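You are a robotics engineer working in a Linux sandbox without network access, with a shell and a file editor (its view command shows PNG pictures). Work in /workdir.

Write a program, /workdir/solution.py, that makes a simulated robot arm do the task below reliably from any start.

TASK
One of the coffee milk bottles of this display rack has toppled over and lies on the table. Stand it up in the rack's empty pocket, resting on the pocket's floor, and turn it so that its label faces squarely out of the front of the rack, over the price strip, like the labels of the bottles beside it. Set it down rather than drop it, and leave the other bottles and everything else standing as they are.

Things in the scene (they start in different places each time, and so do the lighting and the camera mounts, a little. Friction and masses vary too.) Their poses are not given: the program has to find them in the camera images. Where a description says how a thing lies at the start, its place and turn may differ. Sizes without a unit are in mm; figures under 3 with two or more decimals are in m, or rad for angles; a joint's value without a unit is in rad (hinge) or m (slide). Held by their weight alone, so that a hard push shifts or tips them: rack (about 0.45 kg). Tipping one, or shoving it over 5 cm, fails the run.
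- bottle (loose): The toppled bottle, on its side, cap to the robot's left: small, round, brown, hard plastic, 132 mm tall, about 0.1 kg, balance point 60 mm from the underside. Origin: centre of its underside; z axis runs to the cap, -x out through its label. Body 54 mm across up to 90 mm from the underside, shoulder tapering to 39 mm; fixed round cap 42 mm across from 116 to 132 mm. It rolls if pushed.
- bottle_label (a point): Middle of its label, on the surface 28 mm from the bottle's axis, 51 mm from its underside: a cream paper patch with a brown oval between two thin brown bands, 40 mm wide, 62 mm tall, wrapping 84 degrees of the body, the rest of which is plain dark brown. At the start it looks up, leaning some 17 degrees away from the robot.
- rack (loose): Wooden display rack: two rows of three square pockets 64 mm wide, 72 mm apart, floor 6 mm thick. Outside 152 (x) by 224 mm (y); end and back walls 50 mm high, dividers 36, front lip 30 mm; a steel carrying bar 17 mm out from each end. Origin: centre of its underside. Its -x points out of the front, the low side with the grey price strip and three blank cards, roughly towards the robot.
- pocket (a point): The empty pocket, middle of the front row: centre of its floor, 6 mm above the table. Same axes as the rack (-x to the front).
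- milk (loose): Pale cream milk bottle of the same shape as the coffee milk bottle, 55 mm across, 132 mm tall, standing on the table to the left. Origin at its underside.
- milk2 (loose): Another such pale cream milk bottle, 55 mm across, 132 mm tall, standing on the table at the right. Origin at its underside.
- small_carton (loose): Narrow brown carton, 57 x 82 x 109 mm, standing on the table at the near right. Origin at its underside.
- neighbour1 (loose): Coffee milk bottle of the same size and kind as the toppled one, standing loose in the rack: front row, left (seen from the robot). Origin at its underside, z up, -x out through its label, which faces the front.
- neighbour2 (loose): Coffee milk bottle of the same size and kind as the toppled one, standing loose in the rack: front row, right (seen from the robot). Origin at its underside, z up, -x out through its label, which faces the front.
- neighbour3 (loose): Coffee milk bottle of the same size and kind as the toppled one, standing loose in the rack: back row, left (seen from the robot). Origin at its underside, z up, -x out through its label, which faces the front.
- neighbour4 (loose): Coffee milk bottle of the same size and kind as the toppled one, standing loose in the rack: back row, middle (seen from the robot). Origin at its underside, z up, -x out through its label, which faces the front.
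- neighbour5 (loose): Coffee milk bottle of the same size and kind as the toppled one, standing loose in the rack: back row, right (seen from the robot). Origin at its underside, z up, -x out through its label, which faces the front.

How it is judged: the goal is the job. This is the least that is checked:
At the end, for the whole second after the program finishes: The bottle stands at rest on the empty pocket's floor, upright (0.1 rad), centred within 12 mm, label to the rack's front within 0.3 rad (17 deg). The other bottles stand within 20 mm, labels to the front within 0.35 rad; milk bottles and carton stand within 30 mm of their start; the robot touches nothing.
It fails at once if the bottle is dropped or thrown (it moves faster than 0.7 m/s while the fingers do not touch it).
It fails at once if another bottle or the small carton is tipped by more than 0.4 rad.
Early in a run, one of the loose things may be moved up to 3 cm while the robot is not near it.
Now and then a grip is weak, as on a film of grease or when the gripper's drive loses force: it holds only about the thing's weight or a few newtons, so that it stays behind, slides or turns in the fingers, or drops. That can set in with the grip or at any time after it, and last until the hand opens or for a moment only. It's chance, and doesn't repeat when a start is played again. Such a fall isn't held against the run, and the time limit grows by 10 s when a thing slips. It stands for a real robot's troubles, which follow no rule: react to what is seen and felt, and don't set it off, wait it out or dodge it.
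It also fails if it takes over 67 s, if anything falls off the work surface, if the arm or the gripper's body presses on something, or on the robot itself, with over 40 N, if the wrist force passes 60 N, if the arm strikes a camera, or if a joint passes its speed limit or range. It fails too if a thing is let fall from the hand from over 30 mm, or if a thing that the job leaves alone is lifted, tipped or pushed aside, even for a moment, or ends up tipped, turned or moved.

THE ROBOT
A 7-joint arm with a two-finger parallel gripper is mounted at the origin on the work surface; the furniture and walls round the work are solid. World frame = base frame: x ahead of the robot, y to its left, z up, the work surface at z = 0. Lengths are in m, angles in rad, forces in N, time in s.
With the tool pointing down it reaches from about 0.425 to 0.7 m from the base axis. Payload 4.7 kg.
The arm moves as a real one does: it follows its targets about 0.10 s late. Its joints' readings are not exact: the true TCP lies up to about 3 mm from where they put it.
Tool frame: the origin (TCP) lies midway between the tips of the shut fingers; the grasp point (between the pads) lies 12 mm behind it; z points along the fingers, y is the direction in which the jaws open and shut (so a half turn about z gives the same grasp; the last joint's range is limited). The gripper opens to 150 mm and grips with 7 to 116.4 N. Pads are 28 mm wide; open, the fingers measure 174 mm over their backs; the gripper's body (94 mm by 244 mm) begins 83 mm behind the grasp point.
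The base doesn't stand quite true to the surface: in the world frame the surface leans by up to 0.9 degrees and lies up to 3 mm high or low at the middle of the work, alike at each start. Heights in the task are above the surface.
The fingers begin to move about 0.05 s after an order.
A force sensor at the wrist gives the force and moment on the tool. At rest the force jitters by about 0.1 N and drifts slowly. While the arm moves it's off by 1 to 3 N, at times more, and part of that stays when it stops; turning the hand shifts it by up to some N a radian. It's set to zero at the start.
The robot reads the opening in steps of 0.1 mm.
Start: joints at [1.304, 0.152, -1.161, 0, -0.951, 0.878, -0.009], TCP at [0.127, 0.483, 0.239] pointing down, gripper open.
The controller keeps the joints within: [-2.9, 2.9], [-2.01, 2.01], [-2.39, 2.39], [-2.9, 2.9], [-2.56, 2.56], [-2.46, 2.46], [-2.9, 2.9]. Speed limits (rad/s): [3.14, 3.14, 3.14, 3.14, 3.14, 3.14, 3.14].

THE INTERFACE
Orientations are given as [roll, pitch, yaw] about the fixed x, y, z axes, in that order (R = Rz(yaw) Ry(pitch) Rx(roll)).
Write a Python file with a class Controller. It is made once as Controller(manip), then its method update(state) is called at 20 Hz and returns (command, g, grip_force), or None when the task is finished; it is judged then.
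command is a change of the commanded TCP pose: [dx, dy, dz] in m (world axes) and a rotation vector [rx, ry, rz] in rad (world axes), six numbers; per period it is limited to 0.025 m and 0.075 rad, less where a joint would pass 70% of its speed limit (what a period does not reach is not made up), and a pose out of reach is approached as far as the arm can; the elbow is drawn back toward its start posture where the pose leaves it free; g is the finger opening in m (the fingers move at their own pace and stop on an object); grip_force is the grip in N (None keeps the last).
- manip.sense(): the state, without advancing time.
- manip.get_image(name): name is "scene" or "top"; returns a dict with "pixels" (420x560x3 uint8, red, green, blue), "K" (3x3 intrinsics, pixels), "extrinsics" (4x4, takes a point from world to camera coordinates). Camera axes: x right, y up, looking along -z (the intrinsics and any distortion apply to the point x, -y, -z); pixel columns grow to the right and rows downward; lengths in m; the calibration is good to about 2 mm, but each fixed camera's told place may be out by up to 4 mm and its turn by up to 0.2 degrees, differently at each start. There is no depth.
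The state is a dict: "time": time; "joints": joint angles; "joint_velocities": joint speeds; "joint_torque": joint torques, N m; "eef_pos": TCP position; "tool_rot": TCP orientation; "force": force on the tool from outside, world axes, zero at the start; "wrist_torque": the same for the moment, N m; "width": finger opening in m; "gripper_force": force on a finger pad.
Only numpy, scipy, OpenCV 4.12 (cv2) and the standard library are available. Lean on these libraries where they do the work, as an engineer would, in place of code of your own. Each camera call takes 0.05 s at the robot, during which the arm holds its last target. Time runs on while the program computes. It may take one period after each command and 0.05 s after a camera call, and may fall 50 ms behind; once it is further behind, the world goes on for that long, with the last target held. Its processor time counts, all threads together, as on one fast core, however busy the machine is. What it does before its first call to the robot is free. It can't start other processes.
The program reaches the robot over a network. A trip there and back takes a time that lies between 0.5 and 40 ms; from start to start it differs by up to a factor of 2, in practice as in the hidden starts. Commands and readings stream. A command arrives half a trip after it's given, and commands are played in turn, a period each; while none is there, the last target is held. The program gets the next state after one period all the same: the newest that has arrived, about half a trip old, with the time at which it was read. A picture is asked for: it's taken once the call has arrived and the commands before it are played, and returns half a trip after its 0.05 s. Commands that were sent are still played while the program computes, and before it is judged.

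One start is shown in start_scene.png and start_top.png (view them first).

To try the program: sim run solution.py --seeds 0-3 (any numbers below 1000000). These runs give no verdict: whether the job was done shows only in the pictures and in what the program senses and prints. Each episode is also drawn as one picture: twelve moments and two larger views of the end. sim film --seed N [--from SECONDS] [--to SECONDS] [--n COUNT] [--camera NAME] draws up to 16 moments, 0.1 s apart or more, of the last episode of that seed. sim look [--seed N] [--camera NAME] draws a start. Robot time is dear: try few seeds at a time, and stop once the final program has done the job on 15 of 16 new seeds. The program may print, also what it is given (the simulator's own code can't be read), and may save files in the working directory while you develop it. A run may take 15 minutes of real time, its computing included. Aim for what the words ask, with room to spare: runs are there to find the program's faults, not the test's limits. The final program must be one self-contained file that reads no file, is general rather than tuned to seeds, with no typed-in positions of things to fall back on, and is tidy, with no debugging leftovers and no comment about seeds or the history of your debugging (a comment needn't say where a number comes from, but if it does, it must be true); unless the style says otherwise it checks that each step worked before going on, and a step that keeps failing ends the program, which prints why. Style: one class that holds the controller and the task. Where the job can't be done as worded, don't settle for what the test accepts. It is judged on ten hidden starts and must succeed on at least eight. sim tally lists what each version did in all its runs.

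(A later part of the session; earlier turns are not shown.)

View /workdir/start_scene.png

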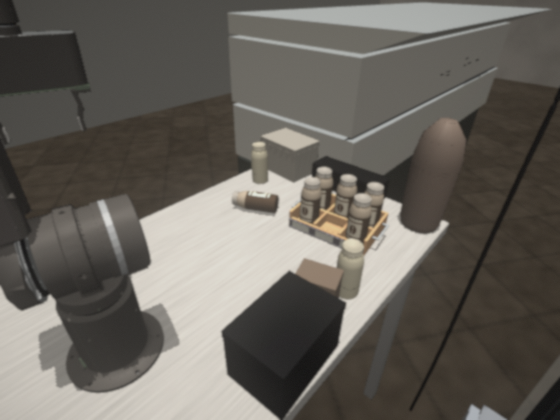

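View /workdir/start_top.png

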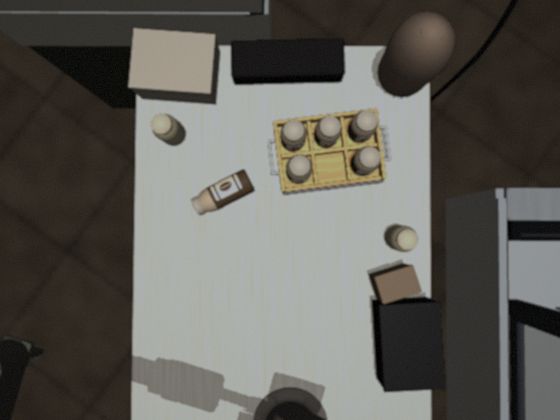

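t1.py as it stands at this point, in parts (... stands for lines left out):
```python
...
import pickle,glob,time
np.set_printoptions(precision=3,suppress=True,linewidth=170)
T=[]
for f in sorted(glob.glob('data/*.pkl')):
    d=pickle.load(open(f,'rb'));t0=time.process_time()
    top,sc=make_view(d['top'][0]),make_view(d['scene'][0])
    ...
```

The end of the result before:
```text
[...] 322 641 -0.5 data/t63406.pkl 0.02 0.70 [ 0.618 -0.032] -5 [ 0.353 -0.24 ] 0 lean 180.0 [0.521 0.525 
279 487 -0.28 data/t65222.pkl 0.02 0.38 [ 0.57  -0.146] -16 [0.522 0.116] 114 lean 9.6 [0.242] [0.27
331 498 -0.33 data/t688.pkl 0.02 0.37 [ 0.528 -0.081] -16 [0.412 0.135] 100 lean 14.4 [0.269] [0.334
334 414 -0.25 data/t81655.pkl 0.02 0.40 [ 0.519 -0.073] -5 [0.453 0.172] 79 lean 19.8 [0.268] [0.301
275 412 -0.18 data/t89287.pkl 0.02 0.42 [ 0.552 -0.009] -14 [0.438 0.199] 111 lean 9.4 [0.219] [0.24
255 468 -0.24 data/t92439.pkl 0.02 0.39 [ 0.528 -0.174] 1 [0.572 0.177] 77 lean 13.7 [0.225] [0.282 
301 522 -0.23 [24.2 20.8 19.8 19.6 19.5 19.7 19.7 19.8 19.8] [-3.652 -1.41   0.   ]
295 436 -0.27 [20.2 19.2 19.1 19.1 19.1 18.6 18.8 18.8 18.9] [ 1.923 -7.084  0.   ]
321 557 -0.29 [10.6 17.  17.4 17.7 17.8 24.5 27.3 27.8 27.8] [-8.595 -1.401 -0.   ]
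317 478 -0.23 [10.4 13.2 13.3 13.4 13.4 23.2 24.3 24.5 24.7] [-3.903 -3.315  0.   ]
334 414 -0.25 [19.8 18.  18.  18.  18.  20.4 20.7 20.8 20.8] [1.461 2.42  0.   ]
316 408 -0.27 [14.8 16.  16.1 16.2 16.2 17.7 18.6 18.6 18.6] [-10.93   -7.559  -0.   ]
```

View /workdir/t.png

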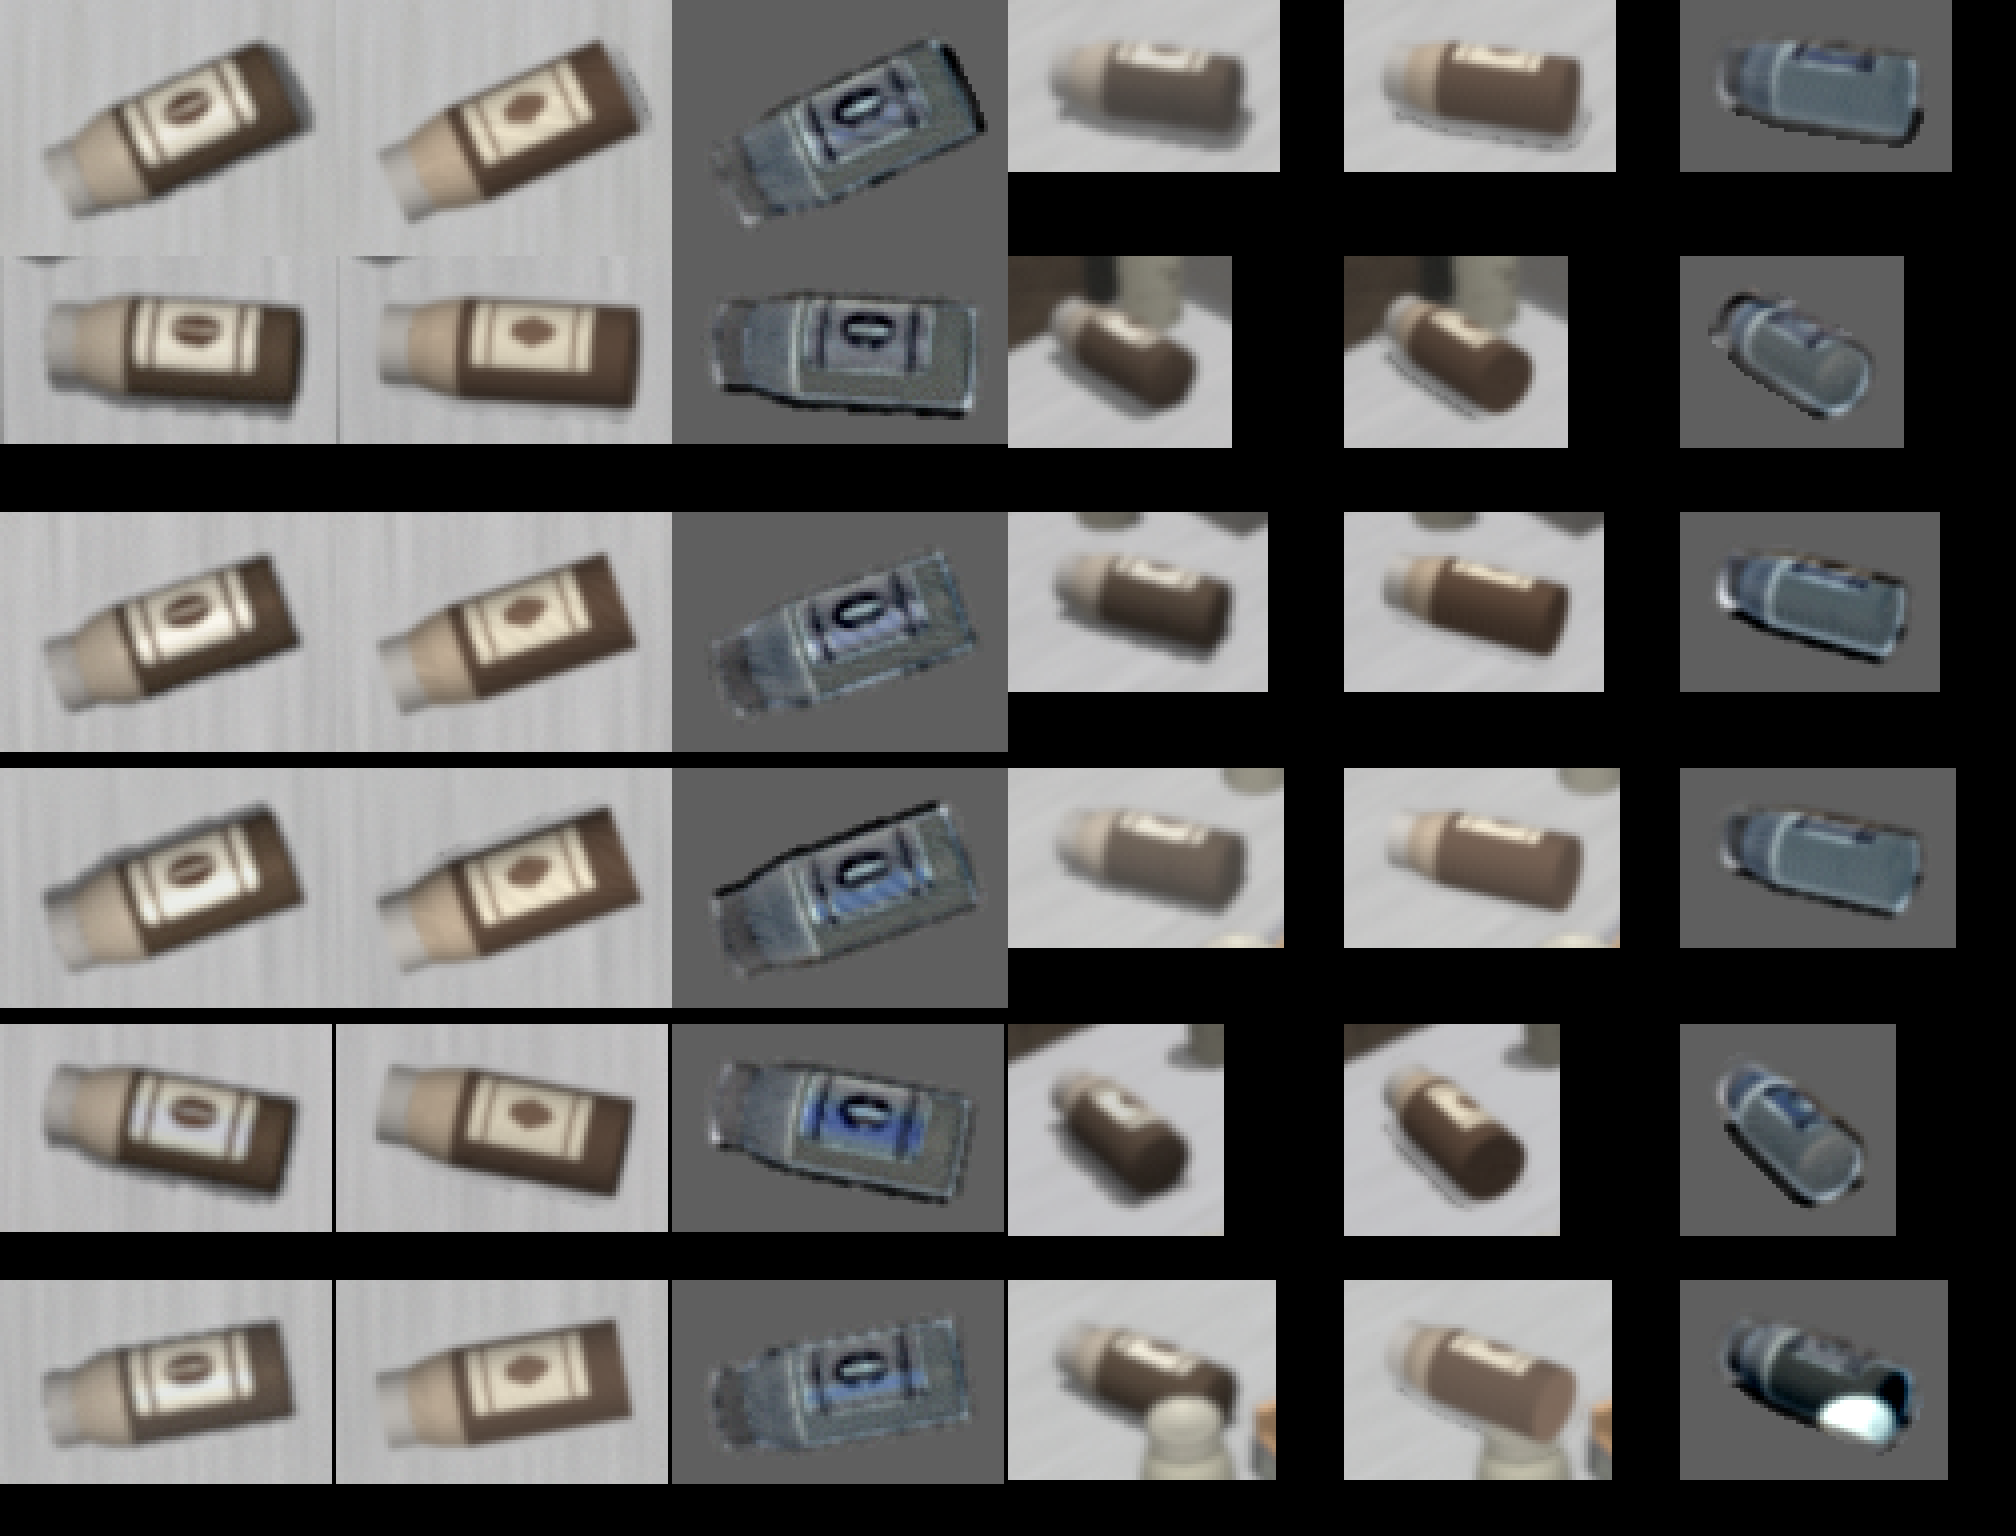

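```bash
cd /workdir; python3 - <<'E'
s=open('p1.py').read()
s=s.replace("    global DBG; DBG=(window,used,(terms @ gains).reshape(-1, 3)+(1-cover)*backdrop,gains)\n","")
s=s.replace("    print((abs(fit.fun) < 0.7).sum(),len(outline),fit.x[3].round(2),end=' ')\n","")
a=s.index('    printed = ');b=s.index('    return SimpleNamespace(points')
s=s[:a]+'''    bands = abs(abs(z - 0.051) - 0.023) < 0.0015
    oval = np.hypot(arc / 0.0085, (z - 0.051) / 0.0135) < 1
    colour = np.tile([0.43, 0.36, 0.30], (len(z), 1))
    colour[label] = 1.20, 1.17, 1.08
    colour[label & (bands | oval)] = 0.58, 0.48, 0.42
    colour[z > SHOULDER_Z] = 0.95, 0.87, 0.78
    colour[z > CAP_Z] = 0.90, 0.88, 0.86
    points[label] += 0.0007 * normals[label]
'''+s[b:]
s=s.replace("0.090, 0.116, 0.066","0.088, 0.116, 0.066").replace("(5, 5), 0.75)","(7, 7), 0.9)")
a=s.index('    def stress_warmth');b=s.index('def misfit')
s=s[:a]+'''    def weigh(difference, share):
        """Brightness and warmth errors; a backdrop darker than expected is likely a shadow."""
        bright = difference.mean(1)
        shadow = np.clip(bright, 0, 0.45 * np.maximum(1 - share[:, 0], 0) * backdrop.mean(1))
        return np.r_[bright - 0.6 * shadow, 2 * (difference[:, 0] - difference[:, 2])]

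    def errors(T):
        picture = draw_bottle(view, T, corner, shape, values)[used]
        return weigh(picture[:, 1:] - picture[:, :1] * backdrop - contrast, picture[:, :1])

    left = (terms @ gains).reshape(-1, 3) - cover * backdrop - contrast
    return errors, abs(weigh(left, cover)).sum() / abs(weigh(-contrast, 0 * cover)).sum()


'''+s[b:]
s=s.replace('f_scale=0.1,\n                             x_scale=3.0, max_nfev=3)','f_scale=0.15,\n                             x_scale=4.0, max_nfev=3)').replace("solids, rounds=3","solids, rounds=4")
s=s[:s.index('def find_label')]
s=s.replace("MISFIT_LIMIT = 0.6 ","MISFIT_LIMIT = 0.45").replace("GRIP_FORCE = 30.0","GRIP_FORCE = 40.0")
s=s.replace('''    """A step did not work; looking again may put it right."""
''','''    """A step did not work; with the hand empty, looking again may put it right."""
''')
s+='''def is_upright(bottle):
    return bottle[2, 2] > 0.7


def find_label(views, bottle, solids, trust):
    """The bottle turned about its axis to where the label best matches the pictures.
    `trust` is the misfit charged per radian of turning."""
    return bottle @ frame(rotvec=Z * min(
        np.arange(-6, 6) * np.pi / 6,
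        key=lambda a: misfit(views, bottle @ frame(rotvec=a * Z), solids) + trust * abs(a)))


def guess_bottles(top, mask):
    """Rough frames of a lying or standing bottle for each warm blob of a fitting size."""
    guesses = []
    warm = cv2.morphologyEx(((top.warmth > 0.1) & mask).astype(np.uint8), cv2.MORPH_CLOSE, disc(7))
    for outline in blobs(warm, 5):
        if not 250 < cv2.contourArea(outline) < 3000:
            continue
        centre, along, length = long_axis(on_plane(top, outline[:, 0], BODY_RADIUS))
        red, green, blue = top.pixels[filled(top, [outline])].mean(0)
        milk = green - blue > 0.61 * (red - blue)
        if length < 0.1 and not milk:
            guesses.append(frame([*long_axis(on_plane(top, outline[:, 0], MIDDLE_Z))[0], 0]))
        if length > 0.09:
            guesses += [lying(centre, a) @ frame((MIDDLE_Z - length / 2) * Z)
                        for a in (along, along + np.pi)]
    return guesses


def find_bottle(top, scene, guesses, expected, solids):
    """The bottle's frame as each camera has it, from the best of the guesses, or None."""
    def rough(guess):
        options = [guess @ frame(rotvec=a * np.pi / 2 * Z) for a in range(4 - 3 * is_upright(guess))]
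        return min(((misfit([top], T, solids), T) for T in options), key=lambda r: r[0])

    ranked = [T for _, T in sorted(map(rough, guesses), key=lambda r: r[0])]
    for guess in ([] if expected is None else [expected]) + ranked[:4]:
        turns = [] if is_upright(guess) else [Z]
        bottle = fit_bottle(top, guess, [X, Y], turns, solids, 3)
        if misfit([top], bottle, solids) > 1.3 * MISFIT_LIMIT:
            continue
        side = fit_bottle(scene, bottle, [X, Y], [], solids, 3)
        offset = np.clip(side[:3, 3] - bottle[:3, 3], -0.015, 0.015)
        views = [top, SimpleNamespace(**{**vars(scene), "P": scene.P @ frame(offset),
                                         "eye": scene.eye - offset})]
        bottle = find_label(views, bottle, solids, 0.02 if guess is expected else 0)
        bottle = fit_bottle(top, bottle, [X, Y], turns and [Z, bottle[:3, 2]], solids)
        side = fit_bottle(scene, frame(offset) @ bottle, [X, Y], [bottle[:3, 2]], solids)
        log('cand', centre_of(bottle), is_upright(bottle), misfit([top], bottle, solids), misfit([scene], side, solids), (centre_of(side)-centre_of(bottle))*1000)
        if misfit([top], bottle, solids) < MISFIT_LIMIT * (1 if is_upright(bottle) else 0.65) and (
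                not is_upright(bottle) or misfit([scene], side, solids) < MISFIT_LIMIT):
            return bottle, side
    return None


def find_clutter(top, mask, fixtures):
    """Outlines of what stands on the table: warm things, and the dark or pale fixtures."""
    clutter = (top.warmth > 0.11) & (top.bright > 0.36)
    if fixtures:
        pale = (cv2.GaussianBlur(top.warmth, (0, 0), 2) > 0.04).astype(np.uint8)
        clutter = ((top.warmth > 0.08) | (top.bright < 0.36)
                   | (cv2.morphologyEx(pale, cv2.MORPH_OPEN, disc(31)) > 0))
    return blobs(clutter & mask, 7)


# ---------------------------------------------------------------- motion

def trajectory(waypoints, speed=0.28):
    """Hand poses, a period apart, along the waypoints with softened starts and corners."""
    waypoints = np.array(waypoints)
    steps = np.diff(waypoints, axis=0)
    travel, swing, turn = (np.linalg.norm(steps[:, part], axis=1)
                           for part in (slice(0, 3), slice(3, 5), slice(3, 6)))
    durations = np.max([travel / speed, (travel + WRIST * swing) / 0.42, turn / 1.3], axis=0)
    times = np.r_[0, np.cumsum(durations + 1e-6)]
    clock = np.arange(-3, times[-1] / PERIOD + 5) * PERIOD
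    poses = np.array([np.interp(clock, times, values) for values in waypoints.T]).T
    for size in (5, 3):
        poses = uniform_filter1d(poses, size, axis=0, mode="nearest")
    return poses


def last_joint(pose):
    """About where the arm's last joint stands at a hand pose."""
    return heading(pose[..., :3] - 0.5 * WRIST * hand_rotation(pose).apply(Z)) - pose[..., 5]


def reachable(poses):
    wrist = poses[..., :3] - WRIST * hand_rotation(poses).apply(Z)
    stretch = np.linalg.norm(wrist - SHOULDER, axis=-1)
    return ((abs(last_joint(poses)) < TWIST_LIMIT) & (stretch > 0.38) & (stretch < 0.78)
            & (np.linalg.norm(poses[..., :2], axis=-1) > 0.33))


def twist_options(pose, near, period):
    """The reachable poses that differ from this one by whole periods of twist, nearest first."""
    options = pose + np.outer(np.arange(-3, 4) * period, np.eye(6)[5])
    return sorted(options[reachable(options)], key=lambda p: abs(p[5] - near))


def body_grasp(bottle, tilt):
    """Hand frame across a lying bottle, leaning toward its cap by `tilt`."""
    jaws = np.cross(Z, bottle[:3, 2])
    return (frame(apply(bottle, BODY_GRIP_Z * Z) + 0.002 * Z, tilt * jaws)
            @ frame(rotvec=heading(bottle[:3, 2]) * Z) @ frame(rotvec=np.pi * Y))


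def backed_off(pose, distance):
    return shifted(pose, -distance * hand_rotation(pose).apply(Z))


def log(*a):
    print(*[np.round(x, 3) if isinstance(x, (float, np.ndarray, np.floating)) else x for x in a])


class Controller:
    """Runs the task as a generator that yields one command per period."""

    def __init__(self, manip):
        self.manip = manip
        self.state = None
        self.pose = None            # where the hand has been sent
        self.opening = 0.15
        self.holding = False
        self.table = self.table_corners = self.rack = None
        self.clutter = self.distances = None
        self.things = []            # solids round the loose things that may hide the bottle
        self.bottle = None          # the bottle's frame by the top camera
        self.side = None            # the same by the scene camera
        self.bias = np.zeros(3)     # from the top camera's places to the arm's
        self.steps = self.run()

    def update(self, state):
        self.state = state
        return next(self.steps, None)

    # ------------------------------------------------------------ the task

    def run(self):
        self.pose = self.measured_pose()
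        home = self.pose.copy()
        try:
            self.survey(None)
        except Setback as why:
            print(f"Stopped: {why}.")
            return
        expected, setbacks = self.bottle, 0
        for _ in range(MAX_ROUNDS):
            try:
                if expected is None:
                    yield from self.withdraw(home)
                else:
                    yield from self.go_to_lookout(expected)
                self.survey(expected)
                if self.is_done():
                    print("Done: the bottle stands in the pocket, label to the front.")
                    return
                step = self.shelve if is_upright(self.bottle) else self.stand_up
                expected = yield from step()
            except Setback as why:
                print(f"Setback at {self.state['time']:.1f} s: {why}.")
                expected, setbacks = None, setbacks + 1
                if self.holding or setbacks > MAX_SETBACKS:
                    print(f"Stopped: {why}, and cannot recover.")
                    return
        print("Stopped: the bottle keeps ending up in the wrong place.")

    def pocket(self):
        return self.rack @ frame(POCKET)

    def in_pocket(self, bottle):
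        return is_upright(bottle) and np.linalg.norm((bottle - self.pocket())[:2, 3]) < 0.012

    def label_error(self, bottle):
        return wrap(heading(self.rack[:3, 0]) - heading(bottle[:3, 0]))

    def is_done(self):
        log('pocket', (np.linalg.inv(self.pocket()) @ self.bottle)[:2, 3] * 1000, self.label_error(self.side))
        return self.in_pocket(self.bottle) and abs(self.label_error(self.side)) < 0.17

    def stand_up(self):
        """Pick the lying bottle up and stand it on a free spot. If the hand cannot lean far
        enough for that, lay it down where it can. Returns where the bottle should now be."""
        grasp = self.plan_body_grasp()
        self.opening = BODY_OPENING
        yield from self.travel(backed_off(grasp, 0.08), self.bottle)
        if self.has_moved():
            return self.bottle
        yield from self.move([backed_off(grasp, 0.012)], speed=0.15)
        if (yield from self.feel(grasp)):
            yield from self.move([shifted(self.pose, 0.002 * Z)])
        yield from self.grip(2 * BODY_RADIUS)
        hand = hand_frame(self.pose)
        jaws = hand[:3, 1]
        centred = frame(jaws * (jaws @ (hand - self.bottle)[:3, 3])) @ self.bottle
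        held = np.linalg.inv(hand) @ centred
        for _ in range(3):
            yield from self.follow(self.plan_set_down(held))
            yield from self.settle()
            planned, seen = hand_frame(self.pose) @ held, self.see_held(held)
            log('in hand', np.arccos(min(1, seen[:3, 2] @ planned[:3, 2])), (centre_of(seen) - centre_of(planned)) * 1000)
            if seen[:3, 2] @ planned[:3, 2] > np.cos(0.09):
                break
            held = np.linalg.inv(hand_frame(self.pose)) @ seen
        else:
            raise Setback("the bottle keeps turning in the fingers")
        drop = max(apply(T, BOTTLE_HULL)[:, 2].min() for T in (seen, planned)) + 0.01
        yield from self.feel(shifted(self.pose, -min(drop, self.pose[2] - 0.022) * Z))
        hand = hand_frame(self.pose)
        yield from self.release(BODY_OPENING)
        yield from self.move([backed_off(self.pose, 0.09)], speed=0.2, settle=False)
        placed = hand @ held
        self.released = hand
        if is_upright(placed):
            return frame([*placed[:2, 3], 0], heading(placed[:3, 0]) * Z)
        placed[2, 3] = BODY_RADIUS
        return placed

    def shelve(self):
        """Take the standing bottle by its cap, turn the label to the front and set it in
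        the pocket. Returns where the bottle should now be."""
        seated = self.in_pocket(self.bottle)
        grasp = self.plan_cap_grasp(seated)
        self.opening = POCKET_OPENING if seated else CAP_OPENING
        yield from self.travel(shifted(grasp, 0.035 * Z), self.bottle)
        if self.has_moved():
            return self.bottle
        yield from self.grip_cap(grasp)
        ground, start = self.pose[2], self.pose[5]
        side, turn = self.side, self.label_error(self.side)
        for _ in range(3):
            turned = self.pose + [0, 0, 0, 0, 0, turn]
            if not reachable(turned):
                break
            yield from self.move([shifted(self.pose, 0.005 * Z), shifted(turned, 0.005 * Z)])
            if (yield from self.feel(shifted(turned, -0.004 * Z))):
                ground = self.pose[2]
            side = self.see_standing(side @ frame(rotvec=turn * Z))
            turn = self.label_error(side)
            log('turn', turn, (side - self.side)[:3, 3] * 1000)
            if abs(turn) < 0.15:
                break
        bottle = frame((self.bottle - self.side)[:3, 3]) @ side
        askew = wrap(2 * (self.pose[5] + turn - heading(self.rack[:3, 0]))) / 2
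        if seated or abs(turn) >= 0.15 or abs(askew) > 0.5:
            yield from self.release(self.opening)
            yield from self.move([shifted(self.pose, 0.05 * Z)], settle=False)
            return bottle
        held = np.linalg.inv(hand_frame(self.pose)) @ bottle
        final = self.pose + [0, 0, 0, 0, 0, turn]
        final[:3] += self.pocket()[:3, 3] - (hand_frame(final) @ held)[:3, 3]
        final[2] = ground + POCKET[2]
        yield from self.follow(self.plan_carry(final, held))
        yield from self.settle()
        yield from self.insert(final)
        yield from self.release(POCKET_OPENING)
        yield from self.move([shifted(self.pose, 0.05 * Z)], speed=0.15, settle=False)
        return self.pocket()

    def grip_cap(self, grasp):
        """Shut on the cap; a wide grip means the shoulder, so try again a little higher."""
        opening = self.opening
        for _ in range(3):
            yield from self.move([grasp], speed=0.12)
            yield from self.grip(2 * CAP_RADIUS)
            if self.state["width"] < 2 * CAP_RADIUS + 0.0012:
                return
            yield from self.release(opening)
            grasp = shifted(grasp, 0.004 * Z)
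        raise Setback("the fingers keep missing the cap")

    def insert(self, final):
        """Lower the bottle into the pocket by feel, trying close by if it meets the rim."""
        for nudge in ((0, 0), (1, 0), (-1, 0), (0, 1), (0, -1), (1, 1), (-1, -1), (1, -1), (-1, 1)):
            goal = shifted(final, self.rack[:3, :2] @ nudge * 0.005)
            if any(nudge):
                above = [shifted(p, (final[2] + CARRY_Z - POCKET[2] - p[2]) * Z) for p in (self.pose, goal)]
                yield from self.move(above, speed=0.05)
            touched = yield from self.feel(shifted(goal, -0.007 * Z))
            log('insert', nudge, touched, (self.pose[2] - final[2]) * 1000)
            if self.pose[2] - final[2] < 0.017:
                if not touched:
                    self.see_standing(frame((self.side - self.bottle)[:3, 3]) @ self.pocket())
                return
        raise Setback("the bottle does not go into the pocket")

    def go_to_lookout(self, bottle):
        """Lean the hand off to the bottle's left, where it hides nothing from the cameras."""
        x, y = centre_of(bottle)[:2]
        pose = np.array([np.clip(x, 0.4, 0.5), max(y + 0.12, self.rack[1, 3] + 0.25), TRAVEL_Z,
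                         -np.pi / 4, 0, self.pose[5]])
        if not is_upright(bottle):
            pose[5] = heading(bottle[:3, 2])
        yield from self.travel(twist_options(pose, self.pose[5], np.pi)[0], bottle, settle=False)
        yield from self.wait(3)

    def withdraw(self, home):
        """Open the hand, lift it clear and take it out of the cameras' way."""
        self.opening = max(self.opening, POCKET_OPENING)
        yield from self.wait(4)
        raised = shifted(self.pose, max(TRAVEL_Z - self.pose[2], 0) * Z)
        aside = np.r_[home[:2] + [0.15, -0.03], home[2:5], self.pose[5]]
        yield from self.move([raised, twist_options(aside, self.pose[5], np.pi)[0]])

    # ------------------------------------------------------------ seeing

    def view(self, name):
        return make_view(self.manip.get_image(name))

    def solids(self):
        hand = (hand_frame(self.measured_pose()), hand_boxes(self.state["width"]))
        return [hand, (self.rack, rack_boxes()), *self.things]

    def survey(self, expected):
        """Find the rack, the bottle and the clutter, and map the free room."""
        top, scene = self.view("top"), self.view("scene")
        first = self.table is None
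        if first:
            self.table, self.table_corners = find_table(top)
            self.scene = scene
        hand = silhouette(top, apply(hand_frame(self.pose), self.hand_points(self.opening)), 4)
        rack = find_rack(top, self.table & ~hand)
        if rack is None:
            raise Setback("the rack is not to be seen")
        log('survey', self.state['time'], 'rack', rack[:2, 3], heading(rack[:3, 0]))
        self.rack = rack
        rest = self.table & ~hand & ~silhouette(top, apply(rack, RACK_HULL), 2)
        found = find_bottle(top, scene, guess_bottles(top, rest) + [self.pocket()], expected, self.solids())
        if found is None:
            raise Setback("the bottle is not to be seen")
        self.bottle, self.side = found
        if self.released is not None and is_upright(self.bottle):
            jaws = self.released[:3, 1]
            self.bias = jaws * np.clip(jaws @ (self.released - self.bottle)[:3, 3], -0.01, 0.01)
            log('bias', self.bias * 1000)
        self.released = None
        rest &= ~silhouette(top, apply(self.bottle, BOTTLE_HULL), 3)
        outlines = find_clutter(top, rest, first)
        self.clutter = filled(top, outlines) | (False if first else self.clutter)
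        self.things = []
        for outline in blobs(self.clutter):
            if cv2.contourArea(outline) < 2500:
                centre, (a, b), angle = cv2.minAreaRect(
                    on_plane(top, outline[:, 0], 0.09)[:, :2].astype(np.float32))
                self.things.append((frame([*centre, 0], np.radians(angle) * Z),
                                    np.array([((-a / 2, -b / 2, 0), (a / 2, b / 2, 0.128))])))
        cells = np.dstack([*np.mgrid[:MAP_SHAPE[0], :MAP_SHAPE[1]] * MAP_CELL, np.zeros(MAP_SHAPE)])
        cells[..., :2] += MAP_ORIGIN
        taken = cv2.remap(self.clutter.astype(np.uint8), project(top, cells).astype(np.float32),
                          None, cv2.INTER_NEAREST) > 0
        taken |= (abs(apply(np.linalg.inv(rack), cells)[..., :2]) < RACK_HALF + [0.003, RACK_BAR]).all(-1)
        self.distances = MAP_CELL * cv2.distanceTransform((~taken).astype(np.uint8), cv2.DIST_L2, 5)

    def has_moved(self):
        """Whether the bottle has left the place where the last survey found it."""
        scene, solids = self.view("scene"), self.solids()
        seen = fit_bottle(scene, self.side, [X, Y], [], solids, 2)
        log('moved?', (seen - self.side)[:3, 3] * 1000, misfit([scene], seen, solids))
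        return (np.linalg.norm((seen - self.side)[:3, 3]) > 0.005
                or MISFIT_LIMIT < misfit([scene], seen, solids) < np.inf)

    def see_held(self, held):
        """The frame of the bottle gripped by its body, in which it may have slid or turned."""
        scene, solids, hand = self.view("scene"), self.solids(), hand_frame(self.pose)
        fits = []
        for angles in ([0], np.radians(np.arange(-100, 101, 20))):
            guesses = [hand @ frame(rotvec=a * Y) @ held @ frame(slide * Z)
                       for a in angles for slide in ((0, -0.02, -0.04, 0.02) if fits else (0,))]
            for guess in sorted(guesses, key=lambda T: misfit([scene], T, solids))[:2]:
                seen = fit_bottle(scene, guess, [hand[:3, 0], hand[:3, 2]],
                                  [hand[:3, 1], guess[:3, 2]], solids, 6)
                fits.append((misfit([scene], seen, solids), seen))
            score, seen = min(fits, key=lambda fit: fit[0])
            log('held', score)
            if score < 0.7 * MISFIT_LIMIT:
                break
        if score > MISFIT_LIMIT:
            raise Setback("the bottle is not to be seen in the hand")
        return seen

    def see_standing(self, guess):
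        """Place and label of the standing bottle by the scene camera."""
        scene, solids = self.view("scene"), self.solids()
        seen = fit_bottle(scene, guess, [X, Y], [], solids, 2)
        seen = fit_bottle(scene, find_label([scene], seen, solids, 0.01), [X, Y], [Z], solids, 6)
        log('standing', misfit([scene], seen, solids))
        if misfit([scene], seen, solids) > MISFIT_LIMIT:
            raise Setback("the bottle is not to be seen under the hand")
        return seen

    # ------------------------------------------------------------ planning

    @staticmethod
    def hand_points(opening):
        return np.vstack([box_points(*box) for box in hand_boxes(opening)] + [WRIST_HULL])

    def room(self, points):
        """Distance from world points to the nearest mapped obstacle."""
        cells = np.moveaxis((points[..., :2] - MAP_ORIGIN) / MAP_CELL, -1, 0)
        return np.hypot(map_coordinates(self.distances, cells, order=1, mode="nearest"),
                        np.maximum(points[..., 2] - OBSTACLE_Z, 0))

    def clearance(self, poses, opening, held=None, avoid=None):
        """Least room round the hand, and the bottle it holds, at each pose; zero where the
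        pose is out of reach or too near the table. `avoid` is a bottle to keep off as well."""
        poses = np.atleast_2d(poses)
        points = self.hand_points(opening)
        count = len(points)
        if held is not None:
            points = np.vstack([points, apply(held, BOTTLE_HULL)])
        world = points @ hand_rotation(poses).as_matrix().transpose(0, 2, 1) + poses[:, None, :3]
        room = self.room(world)
        if avoid is not None:
            local = apply(np.linalg.inv(avoid), world)
            beyond = np.maximum(abs(local[..., 2] - MIDDLE_Z) - MIDDLE_Z, 0)
            beside = np.maximum(np.linalg.norm(local[..., :2], axis=-1) - BODY_RADIUS, 0)
            room = np.minimum(room, np.hypot(beyond, beside))
        fingertips = np.arange(len(points)) < count
        fingertips &= points[:, 2] > -0.03
        floor = np.where(fingertips, 0.005, np.where(np.arange(len(points)) < count, 0.015, -0.004))
        return room.min(1) * (reachable(poses) & (world[..., 2] > floor).all(1))

    def first_clear(self, routes, opening, held=None, avoid=None):
        """The trajectory along the first of the routes that is clear, or None. A route may
        start or end in a tight place, but gets no tighter than that on the way."""
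        for route in routes:
            poses = trajectory([self.pose, *route])
            room = self.clearance(np.vstack([poses[::2], poses[-1]]), opening, held, avoid)
            if room[1:].min() > min(MARGIN, room[0] - 0.002, room[-1] - 0.002) and room[-1] > 0:
                return poses
        return None

    def plan_body_grasp(self):
        """The clear grasp on the lying bottle that leans most nearly 45 degrees to its cap."""
        from_left = abs(wrap(heading(self.bottle[:3, 2]) - np.radians(105))) < np.radians(65)
        tilts = [45, 50, 40, 55, 35] * bool(from_left) + [0, 10, -10, 20, -20, -30, 30, -40, 40, -50]
        options = []
        for tilt in np.radians(tilts):
            pose = hand_pose(body_grasp(self.bottle, tilt), self.pose[5])
            for grasp in twist_options(pose, self.pose[5], np.pi)[:2]:
                approach = [backed_off(grasp, d) for d in (0, 0.04, 0.08)]
                options.append((self.clearance(approach, BODY_OPENING).min(), grasp))
        for margin in (1.5 * MARGIN, MARGIN, 0.4 * MARGIN):
            for room, grasp in options:
                if room > margin:
                    log('grasp', grasp, room)
                    return grasp
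        raise Setback("there is no room to grip the bottle")

    def free_spots(self):
        """Places in easy reach and in the scene camera's sight, well clear of everything."""
        spots = np.array([[r * np.cos(a), r * np.sin(a), 0] for r in np.arange(0.41, 0.55, 0.025)
                          for a in np.arange(-0.3, 0.8, 0.06)])
        inland = [cv2.pointPolygonTest(self.table_corners, spot[:2], True) > 0.11 for spot in spots]
        spots = spots[inland & (self.room(spots) > 0.07)]
        across = np.cross(Z, spots - self.scene.eye)
        across *= 0.035 / np.linalg.norm(across, axis=1, keepdims=True)
        for side in (-1, 1):
            seen = np.isinf(depth_to_boxes(self.scene, project(self.scene, spots + side * across),
                                           [(self.rack, rack_boxes()), *self.things]))
            spots, across = spots[seen], across[seen]
        return spots

    def plan_set_down(self, held):
        """A trajectory that brings the held bottle just over a free spot: upright if the
        hand need not lean too far for it, else level, with its cap to the left."""
        spots = self.free_spots()
        gate = apply(self.rack, GATE)
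        for upright in (True, False):
            axis = held[:3, 2]
            lean = np.arctan2(axis[0], -axis[2])
            if not upright:
                lean -= np.copysign(np.pi / 2, lean)
            if abs(lean) > np.radians(58):
                continue
            level = frame(rotvec=np.pi * Y) @ frame(rotvec=lean * Y)
            bottle = level @ held
            pointer = -level[:3, 2] if upright else bottle[:3, 2]
            lowest = apply(bottle, BOTTLE_HULL)[:, 2].min()
            ends, costs = [], []
            for aim in np.radians([80, 95, 110, 125]):
                yaw = frame(rotvec=(aim - heading(pointer)) * Z)
                pose = hand_pose(yaw @ level, self.pose[5])
                pose[:3] = (HOVER_Z - lowest) * Z - centre_of(yaw @ bottle) * [1, 1, 0]
                poses = pose + np.c_[spots, np.zeros_like(spots)]
                poses[:, 5] += 2 * np.pi * np.round(last_joint(poses) / (2 * np.pi))
                low = poses - [0, 0, HOVER_Z - 0.003, 0, 0, 0]
                room = self.clearance(low, BODY_OPENING, held)
                if not upright:
                    regrasp = hand_pose(body_grasp(lying([0, 0], aim), np.pi / 4), 0)
                    regrasp = regrasp + np.c_[spots, np.zeros_like(spots)]
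                    regrasp[:, 5] += np.pi * np.round(last_joint(regrasp) / np.pi)
                    room = np.minimum(room, self.clearance(regrasp, BODY_OPENING))
                cost = (0.7 * np.linalg.norm(spots[:, :2] - self.pose[:2], axis=1)
                        + np.linalg.norm(spots - gate, axis=1)
                        + 0.05 * abs(poses[:, 5] - self.pose[5]) - 5 * np.minimum(room, 0.055))
                ends += list(poses[room > 2 * MARGIN])
                costs += list(cost[room > 2 * MARGIN])
            for index in np.argsort(costs)[:24:3]:
                end = ends[index]
                poses = self.first_clear(
                    ([shifted(self.pose, lift * Z),
                      np.r_[end[:2], max(end[2], self.pose[2] + lift),
                            self.pose[3:] + share * (end[3:] - self.pose[3:])],
                      np.r_[end[:2], max(end[2], self.pose[2] + lift), end[3:]], end]
                     for lift, share in ((0.015, 0.2), (0.015, 0), (0.05, 0), (0.16, 0))),
                    2 * BODY_RADIUS, held)
                if poses is not None:
                    log('set down', upright, end, len(poses) * PERIOD)
                    return poses
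        raise Setback("there is no room to set the bottle down")

    def plan_cap_grasp(self, seated):
        """Straight down on the cap, with the jaws across the label, so that in the rack the
        hand lies along the row; failing that, any way that is clear."""
        turn = self.label_error(self.side)
        square = heading(self.rack[:3, 0]) - turn * (0.5 if seated else 1)
        place = apply(self.bottle, CAP_GRIP_Z * Z) + self.bias
        for skew in (0, 0.4, -0.4, 0.8, -0.8, 1.2, -1.2, np.pi / 2):
            options = twist_options(np.r_[place, 0, 0, square + skew], self.pose[5], np.pi)
            for grasp in sorted(options, key=lambda p: not reachable(p + [0, 0, 0, 0, 0, turn])):
                if seated or self.clearance(grasp, CAP_OPENING)[0] > 0.4 * MARGIN:
                    return grasp
        raise Setback("there is no room to grip the cap")

    def plan_carry(self, final, held):
        """Low over the table to the gate in front of the pocket and in over the front lip;
        over the top of everything if that way is blocked."""
        inside = shifted(final, (CARRY_Z - POCKET[2]) * Z)
        gate = shifted(inside, self.rack[:3, :3] @ ((GATE - POCKET) * [1, 1, 0]))
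        lifted = shifted(self.pose, 0.008 * Z)
        along = self.rack[:3, 1] * np.sign(self.rack[:3, 1] @ (self.pose - gate)[:3])
        ramps = [np.r_[gate[:2] + along[:2] * d, lifted[2], gate[3:]] for d in (0.03, 0.08, 0.15)]
        poses = self.first_clear([[lifted, ramp, gate] for ramp in ramps], 2 * CAP_RADIUS, held)
        if poses is not None:
            return np.vstack([poses[:-2], trajectory([poses[-3], inside], speed=0.15)])
        height = final[2] + OBSTACLE_Z + MARGIN
        return trajectory([self.pose, *(shifted(p, (height - p[2]) * Z) for p in (self.pose, inside))]
                          + [shifted(inside, (height - inside[2]) * Z), inside], speed=0.12)

    # ------------------------------------------------------------ moving and feeling

    def measured_pose(self):
        T = frame(self.state["eef_pos"], Rotation.from_euler("xyz", self.state["tool_rot"]).as_rotvec())
        joints = self.state["joints"]
        return hand_pose(T @ frame(-TIP * Z), joints[0] - joints[6] if self.pose is None else self.pose[5])

    def command(self, start, end):
        """One period's command that changes the hand's target by the step from start to end."""
        a, b = hand_rotation(start), hand_rotation(end)
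        shift = end[:3] - start[:3] + TIP * (b.apply(Z) - a.apply(Z))
        yield np.r_[shift, (b * a.inv()).as_rotvec()], 0 if self.holding else self.opening, GRIP_FORCE
        if self.holding and self.state["width"] < 1.5 * CAP_RADIUS:
            self.holding = False
            raise Setback("the bottle has slipped from the fingers")

    def step(self, pose):
        start, self.pose = self.pose, pose
        yield from self.command(start, pose)

    def wait(self, periods):
        for _ in range(periods):
            yield from self.step(self.pose)

    def follow(self, poses):
        rest = self.state["force"]
        for pose in poses:
            yield from self.step(pose)
            if np.linalg.norm(self.state["force"] - rest) > BUMP_FORCE:
                yield from self.step(self.measured_pose())
                raise Setback("the hand has bumped into something")

    def settle(self):
        """Let the arm catch up, and take out what error is left."""
        for _ in range(4):
            yield from self.wait(4)
            measured = self.measured_pose()
            error = self.pose - measured
            if np.linalg.norm(error[:3]) < 0.0006 and np.linalg.norm(error[3:]) < 0.005:
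                return
            log('  settle', error * 1000)
            yield from self.command(measured, self.pose)
        if np.linalg.norm(error[:3]) > 0.003 or np.linalg.norm(error[3:]) > 0.03:
            raise Setback("the arm does not reach its target")

    def move(self, waypoints, speed=0.28, settle=True):
        yield from self.follow(trajectory([self.pose, *waypoints], speed))
        if settle:
            yield from self.settle()

    def travel(self, goal, bottle, settle=True):
        """Take the empty hand to the goal, rising on the way as far as it must."""
        routes = [[goal]] + [[shifted(p, max(z - p[2], 0) * Z) for p in (self.pose, goal)] + [goal]
                             for z in (0.13, 0.17, TRAVEL_Z, TRAVEL_Z + 0.05)]
        poses = self.first_clear(routes, max(self.opening, self.state["width"]), avoid=bottle)
        if poses is None:
            raise Setback("there is no clear way for the hand")
        yield from self.follow(poses)
        if settle:
            yield from self.settle()

    def feel(self, goal):
        """Creep toward the goal and stop on contact from below. Returns whether it touched."""
        rest = self.state["force"][2]
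        count = int(np.linalg.norm((goal - self.pose)[:3]) / (CREEP_SPEED * PERIOD)) + 1
        for pose in [*np.linspace(self.pose, goal, count + 1)[1:], goal, goal, goal]:
            yield from self.step(pose)
            if self.state["force"][2] - rest > TOUCH_FORCE:
                log('touch', self.state["force"][2] - rest, self.measured_pose()[2] * 1000, self.pose[2] * 1000)
                yield from self.step(shifted(self.pose, (self.measured_pose() - self.pose)[2] * Z))
                yield from self.wait(3)
                return True
        return False

    def grip(self, diameter):
        """Shut the fingers and check that they have stopped on something of about this size."""
        opening, self.opening, width = self.opening, 0, np.inf
        yield from self.wait(3)
        for _ in range(30):
            yield from self.wait(2)
            if abs(self.state["width"] - width) < 0.0003:
                break
            width = self.state["width"]
        self.opening = opening
        log('grip', self.state['time'], width * 1000, self.state['gripper_force'])
        if abs(width - diameter) > 0.008:
            raise Setback("the fingers have missed the bottle")
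        self.holding = True

    def release(self, opening):
        self.holding, self.opening = False, opening
        for _ in range(20):
            yield from self.wait(1)
            if self.state["width"] > opening - 0.002:
                return
        raise Setback("the fingers do not open")
'''
s=s.replace('''def long_axis(''','''def filled(view, outlines):
    return cv2.drawContours(np.zeros(view.bright.shape, np.uint8), outlines, -1, 1, cv2.FILLED) > 0


def long_axis(''')
s=s.replace('''    near = cv2.drawContours(np.zeros(wood.shape, np.uint8), found, 0, 1, -1)
''','''    near = filled(top, found[:1])
''').replace("wood & (near > 0)","wood & near")
s=s.replace('''WRIST_HULL = ''','''RACK_HULL = np.vstack([box_points((*-RACK_HALF, 0), (*RACK_HALF, WALL_Z), 1),
                       box_points((-0.058, -0.094, 0), (0.058, 0.094, OBSTACLE_Z), 1)])
WRIST_HULL = ''')
s=s.replace('''TRAVEL_Z = 0.20
''','''TRAVEL_Z = 0.20             # height at which the hand clears everything
HOVER_Z = 0.018             # of the bottle over the table before it is set down
CARRY_Z = 0.046             # of the bottle as it passes over the rack's lip
GATE = np.array([-0.125, 0.0, 0.0])     # in front of the pocket, in the rack's frame
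MAX_ROUNDS, MAX_SETBACKS = 14, 5
''').replace('''TWIST_LIMIT''','''SHOULDER = 0.241 * Z        # where the arm's first two axes meet
CREEP_SPEED, TOUCH_FORCE, BUMP_FORCE = 0.018, 3.5, 18.0
TWIST_LIMIT''',1)
s=s.replace("        self.bias = np.zeros(3) ","        self.released = self.scene = None\n        self.bias = np.zeros(3) ").replace("import itertools\n","")
open('solution.py','w').write(s)
E
cat > dev.py <<'E'
import pickle,os,sys
import numpy as np
np.set_printoptions(precision=3,suppress=True,linewidth=170)
exec(open('/workdir/solution.py').read())
Base=Controller
class Controller(Base):
    def __init__(s,m):
        s.rec=dict(st=[],im=[],pose=[]); s.m=m
        class M:
            def get_image(_,n):
                im=m.get_image(n); s.rec['im'].append((n,im,s.state,None if s.pose is None else s.pose.copy())); return im
        Base.__init__(s,M())
    def update(s,st):
        s.rec['st'].append(st); s.rec['pose'].append(s.pose)
        r=None
        try:
            r=Base.update(s,st)
        finally:
            if r is None:
                k=int(abs(s.rec['im'][0][1]['extrinsics'][0,3])*1e9)%100000
                pickle.dump(s.rec,open(f'/workdir/runs/r{k}.pkl','wb')); print('saved',k)
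        return r
E
mkdir -p runs
cat > t3.py <<'E'
# offline: survey + plans on stored starts
from solution import *
import solution,pickle,glob,time
np.set_printoptions(precision=3,suppress=True,linewidth=170)
for f in sorted(glob.glob('data/*.pkl')):
    d=pickle.load(open(f,'rb'));print('==',f)
    class M:
        def get_image(s,n): return d[n][0]
    c=Controller(M());c.state=d['st'];c.pose=c.measured_pose()
    t0=time.process_time();c.survey(None);t1=time.process_time()
    b=c.bottle;print('lean',np.degrees(np.arctan2(-b[:3,0]@np.cross(b[:3,2],Z),-b[2,0])).round(1))
    try:
        g=c.plan_body_grasp();t2=time.process_time()
        c.pose=g;held=np.linalg.inv(hand_frame(g))@c.bottle
        p=c.plan_set_down(held);print('times',np.diff([t0,t1,t2,time.process_time()]),len(c.free_spots()),'zmax',p[:,2].max().round(3))
    except Setback as e: print('FAIL',e)
E
OMP_NUM_THREADS=1 python3 t3.py | grep -v survey
```

```text
== data/s0.pkl
cand [0.456 0.107 0.027] False 0.101 0.247 [-2.843 -0.839  0.   ]
lean 20.1
grasp [ 0.457  0.105  0.029 -0.715 -0.325  1.998] 0.074
set down True [ 0.456  0.057  0.082 -0.641 -0.449 -0.96 ] 2.75
times [0.779 0.027 0.016] 43 zmax 0.082
== data/s1.pkl
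cand [0.553 0.249 0.027] False 0.093 0.181 [ 1.216 -6.894  0.   ]
lean 18.9
grasp [ 0.553  0.247  0.029  0.174 -0.014  1.49 ] 0.021
set down False [0.455 0.169 0.047 0.16  0.058 1.92 ] 1.2
times [0.551 0.023 0.017] 31 zmax 0.047
== data/s2.pkl
cand [0.541 0.128 0.027] False 0.115 0.206 [-5.045  0.531  0.   ]
lean 18.6
grasp [0.541 0.126 0.029 0.    0.    1.889] 0.047
set down False [ 0.453  0.08   0.047 -0.002 -0.001  1.92 ] 0.85
times [0.734 0.025 0.025] 47 zmax 0.047
== data/s3.pkl
cand [0.382 0.266 0.027] False 0.131 0.182 [-9.354 -2.519  0.   ]
lean 17.9
grasp [ 0.382  0.264  0.029 -0.785 -0.031  1.61 ] 0.115
set down True [ 0.397  0.099  0.082 -0.642 -0.449 -0.96 ] 2.7
times [0.594 0.023 0.009] 24 zmax 0.082
== data/s4.pkl
cand [0.434 0.253 0.027] False 0.201 0.207 [-3.77  -2.838  0.   ]
lean 16.8
grasp [ 0.434  0.251  0.029 -0.779 -0.101  1.7  ] 0.068
set down True [ 0.407  0.214  0.082 -0.641 -0.449 -0.96 ] 2.55
times [0.585 0.023 0.007] 13 zmax 0.082
== data/s5.pkl
cand [0.387 0.275 0.027] False 0.177 0.22 [-3.796 -3.052  0.   ]
lean 17.1
grasp [ 0.388  0.273  0.029 -0.777 -0.113  1.715] 0.124
set down True [ 0.397  0.099  0.082 -0.641 -0.449 -0.96 ] 2.8
times [0.555 0.024 0.01 ] 27 zmax 0.082
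== data/t10386.pkl
cand [0.423 0.192 0.027] False 0.093 0.273 [-0.019  1.499  0.   ]
lean 16.4
grasp [ 0.424  0.19   0.029 -0.77  -0.156  1.771] 0.076
set down True [ 0.427  0.08   0.082 -0.644 -0.451 -0.96 ] 2.6
times [0.673 0.024 0.011] 37 zmax 0.082
== data/t10523.pkl
cand [0.554 0.138 0.027] False 0.147 0.298 [1.197 4.297 0.   ]
lean 17.9
grasp [0.553 0.136 0.029 0.    0.    1.474] 0.032
set down False [ 0.416  0.127  0.047 -0.004 -0.     1.658] 1.1
times [0.584 0.023 0.023] 48 zmax 0.047
== data/t12679.pkl
cand [0.568 0.252 0.027] False 0.12 0.232 [-1.092 -8.765  0.   ]
lean 18.1
grasp [ 0.569  0.251  0.029 -0.84  -0.464  2.075] 0.005
set down True [ 0.402  0.075  0.082 -0.501 -0.351 -0.96 ] 3.25
times [0.755 0.024 0.014] 35 zmax 0.082
== data/t19637.pkl
cand [0.526 0.117 0.027] False 0.186 0.379 [-9.329 -3.364  0.   ]
lean 16.9
grasp [0.527 0.115 0.029 0.    0.    1.657] 0.059
set down False [0.447 0.107 0.047 0.    0.    1.658] 0.75
times [0.696 0.023 0.023] 40 zmax 0.047
== data/t38205.pkl
cand [0.396 0.195 0.027] False 0.217 0.336 [ 0.18  -0.619 -0.   ]
lean 16.7
grasp [ 0.396  0.193  0.029 -0.781 -0.084  1.678] 0.095
set down True [ 0.451  0.084  0.082 -0.644 -0.451 -0.96 ] 2.6
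times [0.702 0.024 0.016] 54 zmax 0.082
== data/t3883.pkl
cand [0.449 0.122 0.027] False 0.131 0.278 [-7.149 -3.237  0.   ]
lean 17.0
grasp [ 0.45   0.12   0.029 -0.778 -0.109  1.71 ] 0.08
set down True [ 0.458  0.029  0.082 -0.644 -0.451 -0.96 ] 2.55
times [0.604 0.022 0.015] 67 zmax 0.082
== data/t41913.pkl
cand [0.47  0.128 0.027] False 0.124 0.217 [-1.328 -1.857  0.   ]
lean 14.9
grasp [ 0.471  0.126  0.029 -0.745 -0.248  1.892] 0.041
set down True [ 0.47   0.117  0.082 -0.644 -0.451 -0.96 ] 2.7
times [0.662 0.022 0.011] 36 zmax 0.082
== data/t42651.pkl
cand [0.402 0.273 0.027] False 0.151 0.261 [-4.168 -8.883  0.   ]
lean 17.0
grasp [ 0.403  0.272  0.029 -0.621 -0.48   2.229] 0.181
set down True [ 0.391  0.123  0.082 -0.642 -0.45  -0.96 ] 3.0
times [0.634 0.023 0.01 ] 28 zmax 0.082
== data/t55827.pkl
cand [0.441 0.115 0.027] False 0.119 0.519 [-9.023 -6.161  0.   ]
lean 17.1
grasp [ 0.441  0.113  0.029 -0.775 -0.127  1.733] 0.065
set down True [ 0.47   0.117  0.082 -0.739 -0.269 -1.222] 2.75
times [0.626 0.023 0.01 ] 27 zmax 0.082
== data/t60873.pkl
cand [0.554 0.231 0.027] False 0.098 0.292 [-4.336  1.255  0.   ]
lean 16.5
grasp [0.554 0.229 0.029 0.682 0.148 1.784] 0.025
set down False [0.466 0.206 0.047 0.658 0.239 1.92 ] 0.9
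times [0.629 0.022 0.02 ] 45 zmax 0.047
== data/t61972.pkl
cand [0.394 0.273 0.027] False 0.109 0.151 [-6.326 -1.948  0.   ]
lean 18.0
grasp [ 0.394  0.271  0.029 -0.737 -0.272  1.925] 0.143
set down True [ 0.396  0.179  0.082 -0.641 -0.449 -0.96 ] 2.7
times [0.62  0.022 0.008] 16 zmax 0.082
== data/t63326.pkl
cand [0.527 0.217 0.027] False 0.159 0.247 [-7.656  2.503  0.   ]
lean 18.7
grasp [ 0.527  0.215  0.029  0.509 -0.123  1.334] 0.032
set down False [0.464 0.141 0.047 0.519 0.045 1.658] 1.05
times [0.536 0.022 0.018] 37 zmax 0.047
== data/t63406.pkl
cand [0.392 0.214 0.027] False 0.116 0.216 [ 1.169 -1.327  0.   ]
lean 19.7
grasp [ 0.392  0.212  0.029 -0.785 -0.015  1.589] 0.077
set down True [ 0.431  0.054  0.082 -0.641 -0.449 -0.96 ] 2.65
times [0.577 0.022 0.013] 48 zmax 0.082
== data/t65222.pkl
cand [0.522 0.117 0.027] False 0.107 0.188 [-1.493 -1.628  0.   ]
lean 16.0
grasp [0.523 0.115 0.029 0.161 0.068 1.969] 0.019
set down False [0.429 0.076 0.047 0.143 0.1   2.182] 0.95
times [0.61  0.023 0.023] 51 zmax 0.047
== data/t688.pkl
cand [0.412 0.135 0.027] False 0.156 0.22 [-1.368 -6.159  0.   ]
lean 17.1
grasp [ 0.413  0.133  0.029 -0.773 -0.141  1.751] 0.063
set down True [ 0.397  0.099  0.082 -0.642 -0.449 -0.96 ] 2.6
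times [0.548 0.022 0.01 ] 31 zmax 0.082
== data/t81655.pkl
cand [0.454 0.173 0.027] False 0.156 0.243 [1.368 2.771 0.   ]
lean 18.4
grasp [0.453 0.171 0.029 0.    0.    1.375] 0.04
set down False [ 0.397  0.175  0.047 -0.004  0.001  1.396] 0.7
times [0.581 0.023 0.014] 24 zmax 0.047
== data/t89287.pkl
cand [0.438 0.199 0.027] False 0.118 0.176 [-0.714  1.003  0.   ]
lean 17.4
grasp [ 0.439  0.197  0.029 -0.736 -0.274  1.927] 0.062
set down True [ 0.391  0.123  0.082 -0.642 -0.449 -0.96 ] 2.7
times [0.615 0.023 0.01 ] 24 zmax 0.082
== data/t92439.pkl
cand [0.572 0.177 0.027] False 0.108 0.19 [-0.464  3.342  0.   ]
lean 16.2
grasp [ 0.572  0.175  0.029  0.34  -0.079  1.343] 0.016
set down False [0.447 0.107 0.047 0.345 0.03  1.658] 1.2
times [0.63 0.02 0.02] 44 zmax 0.047
```

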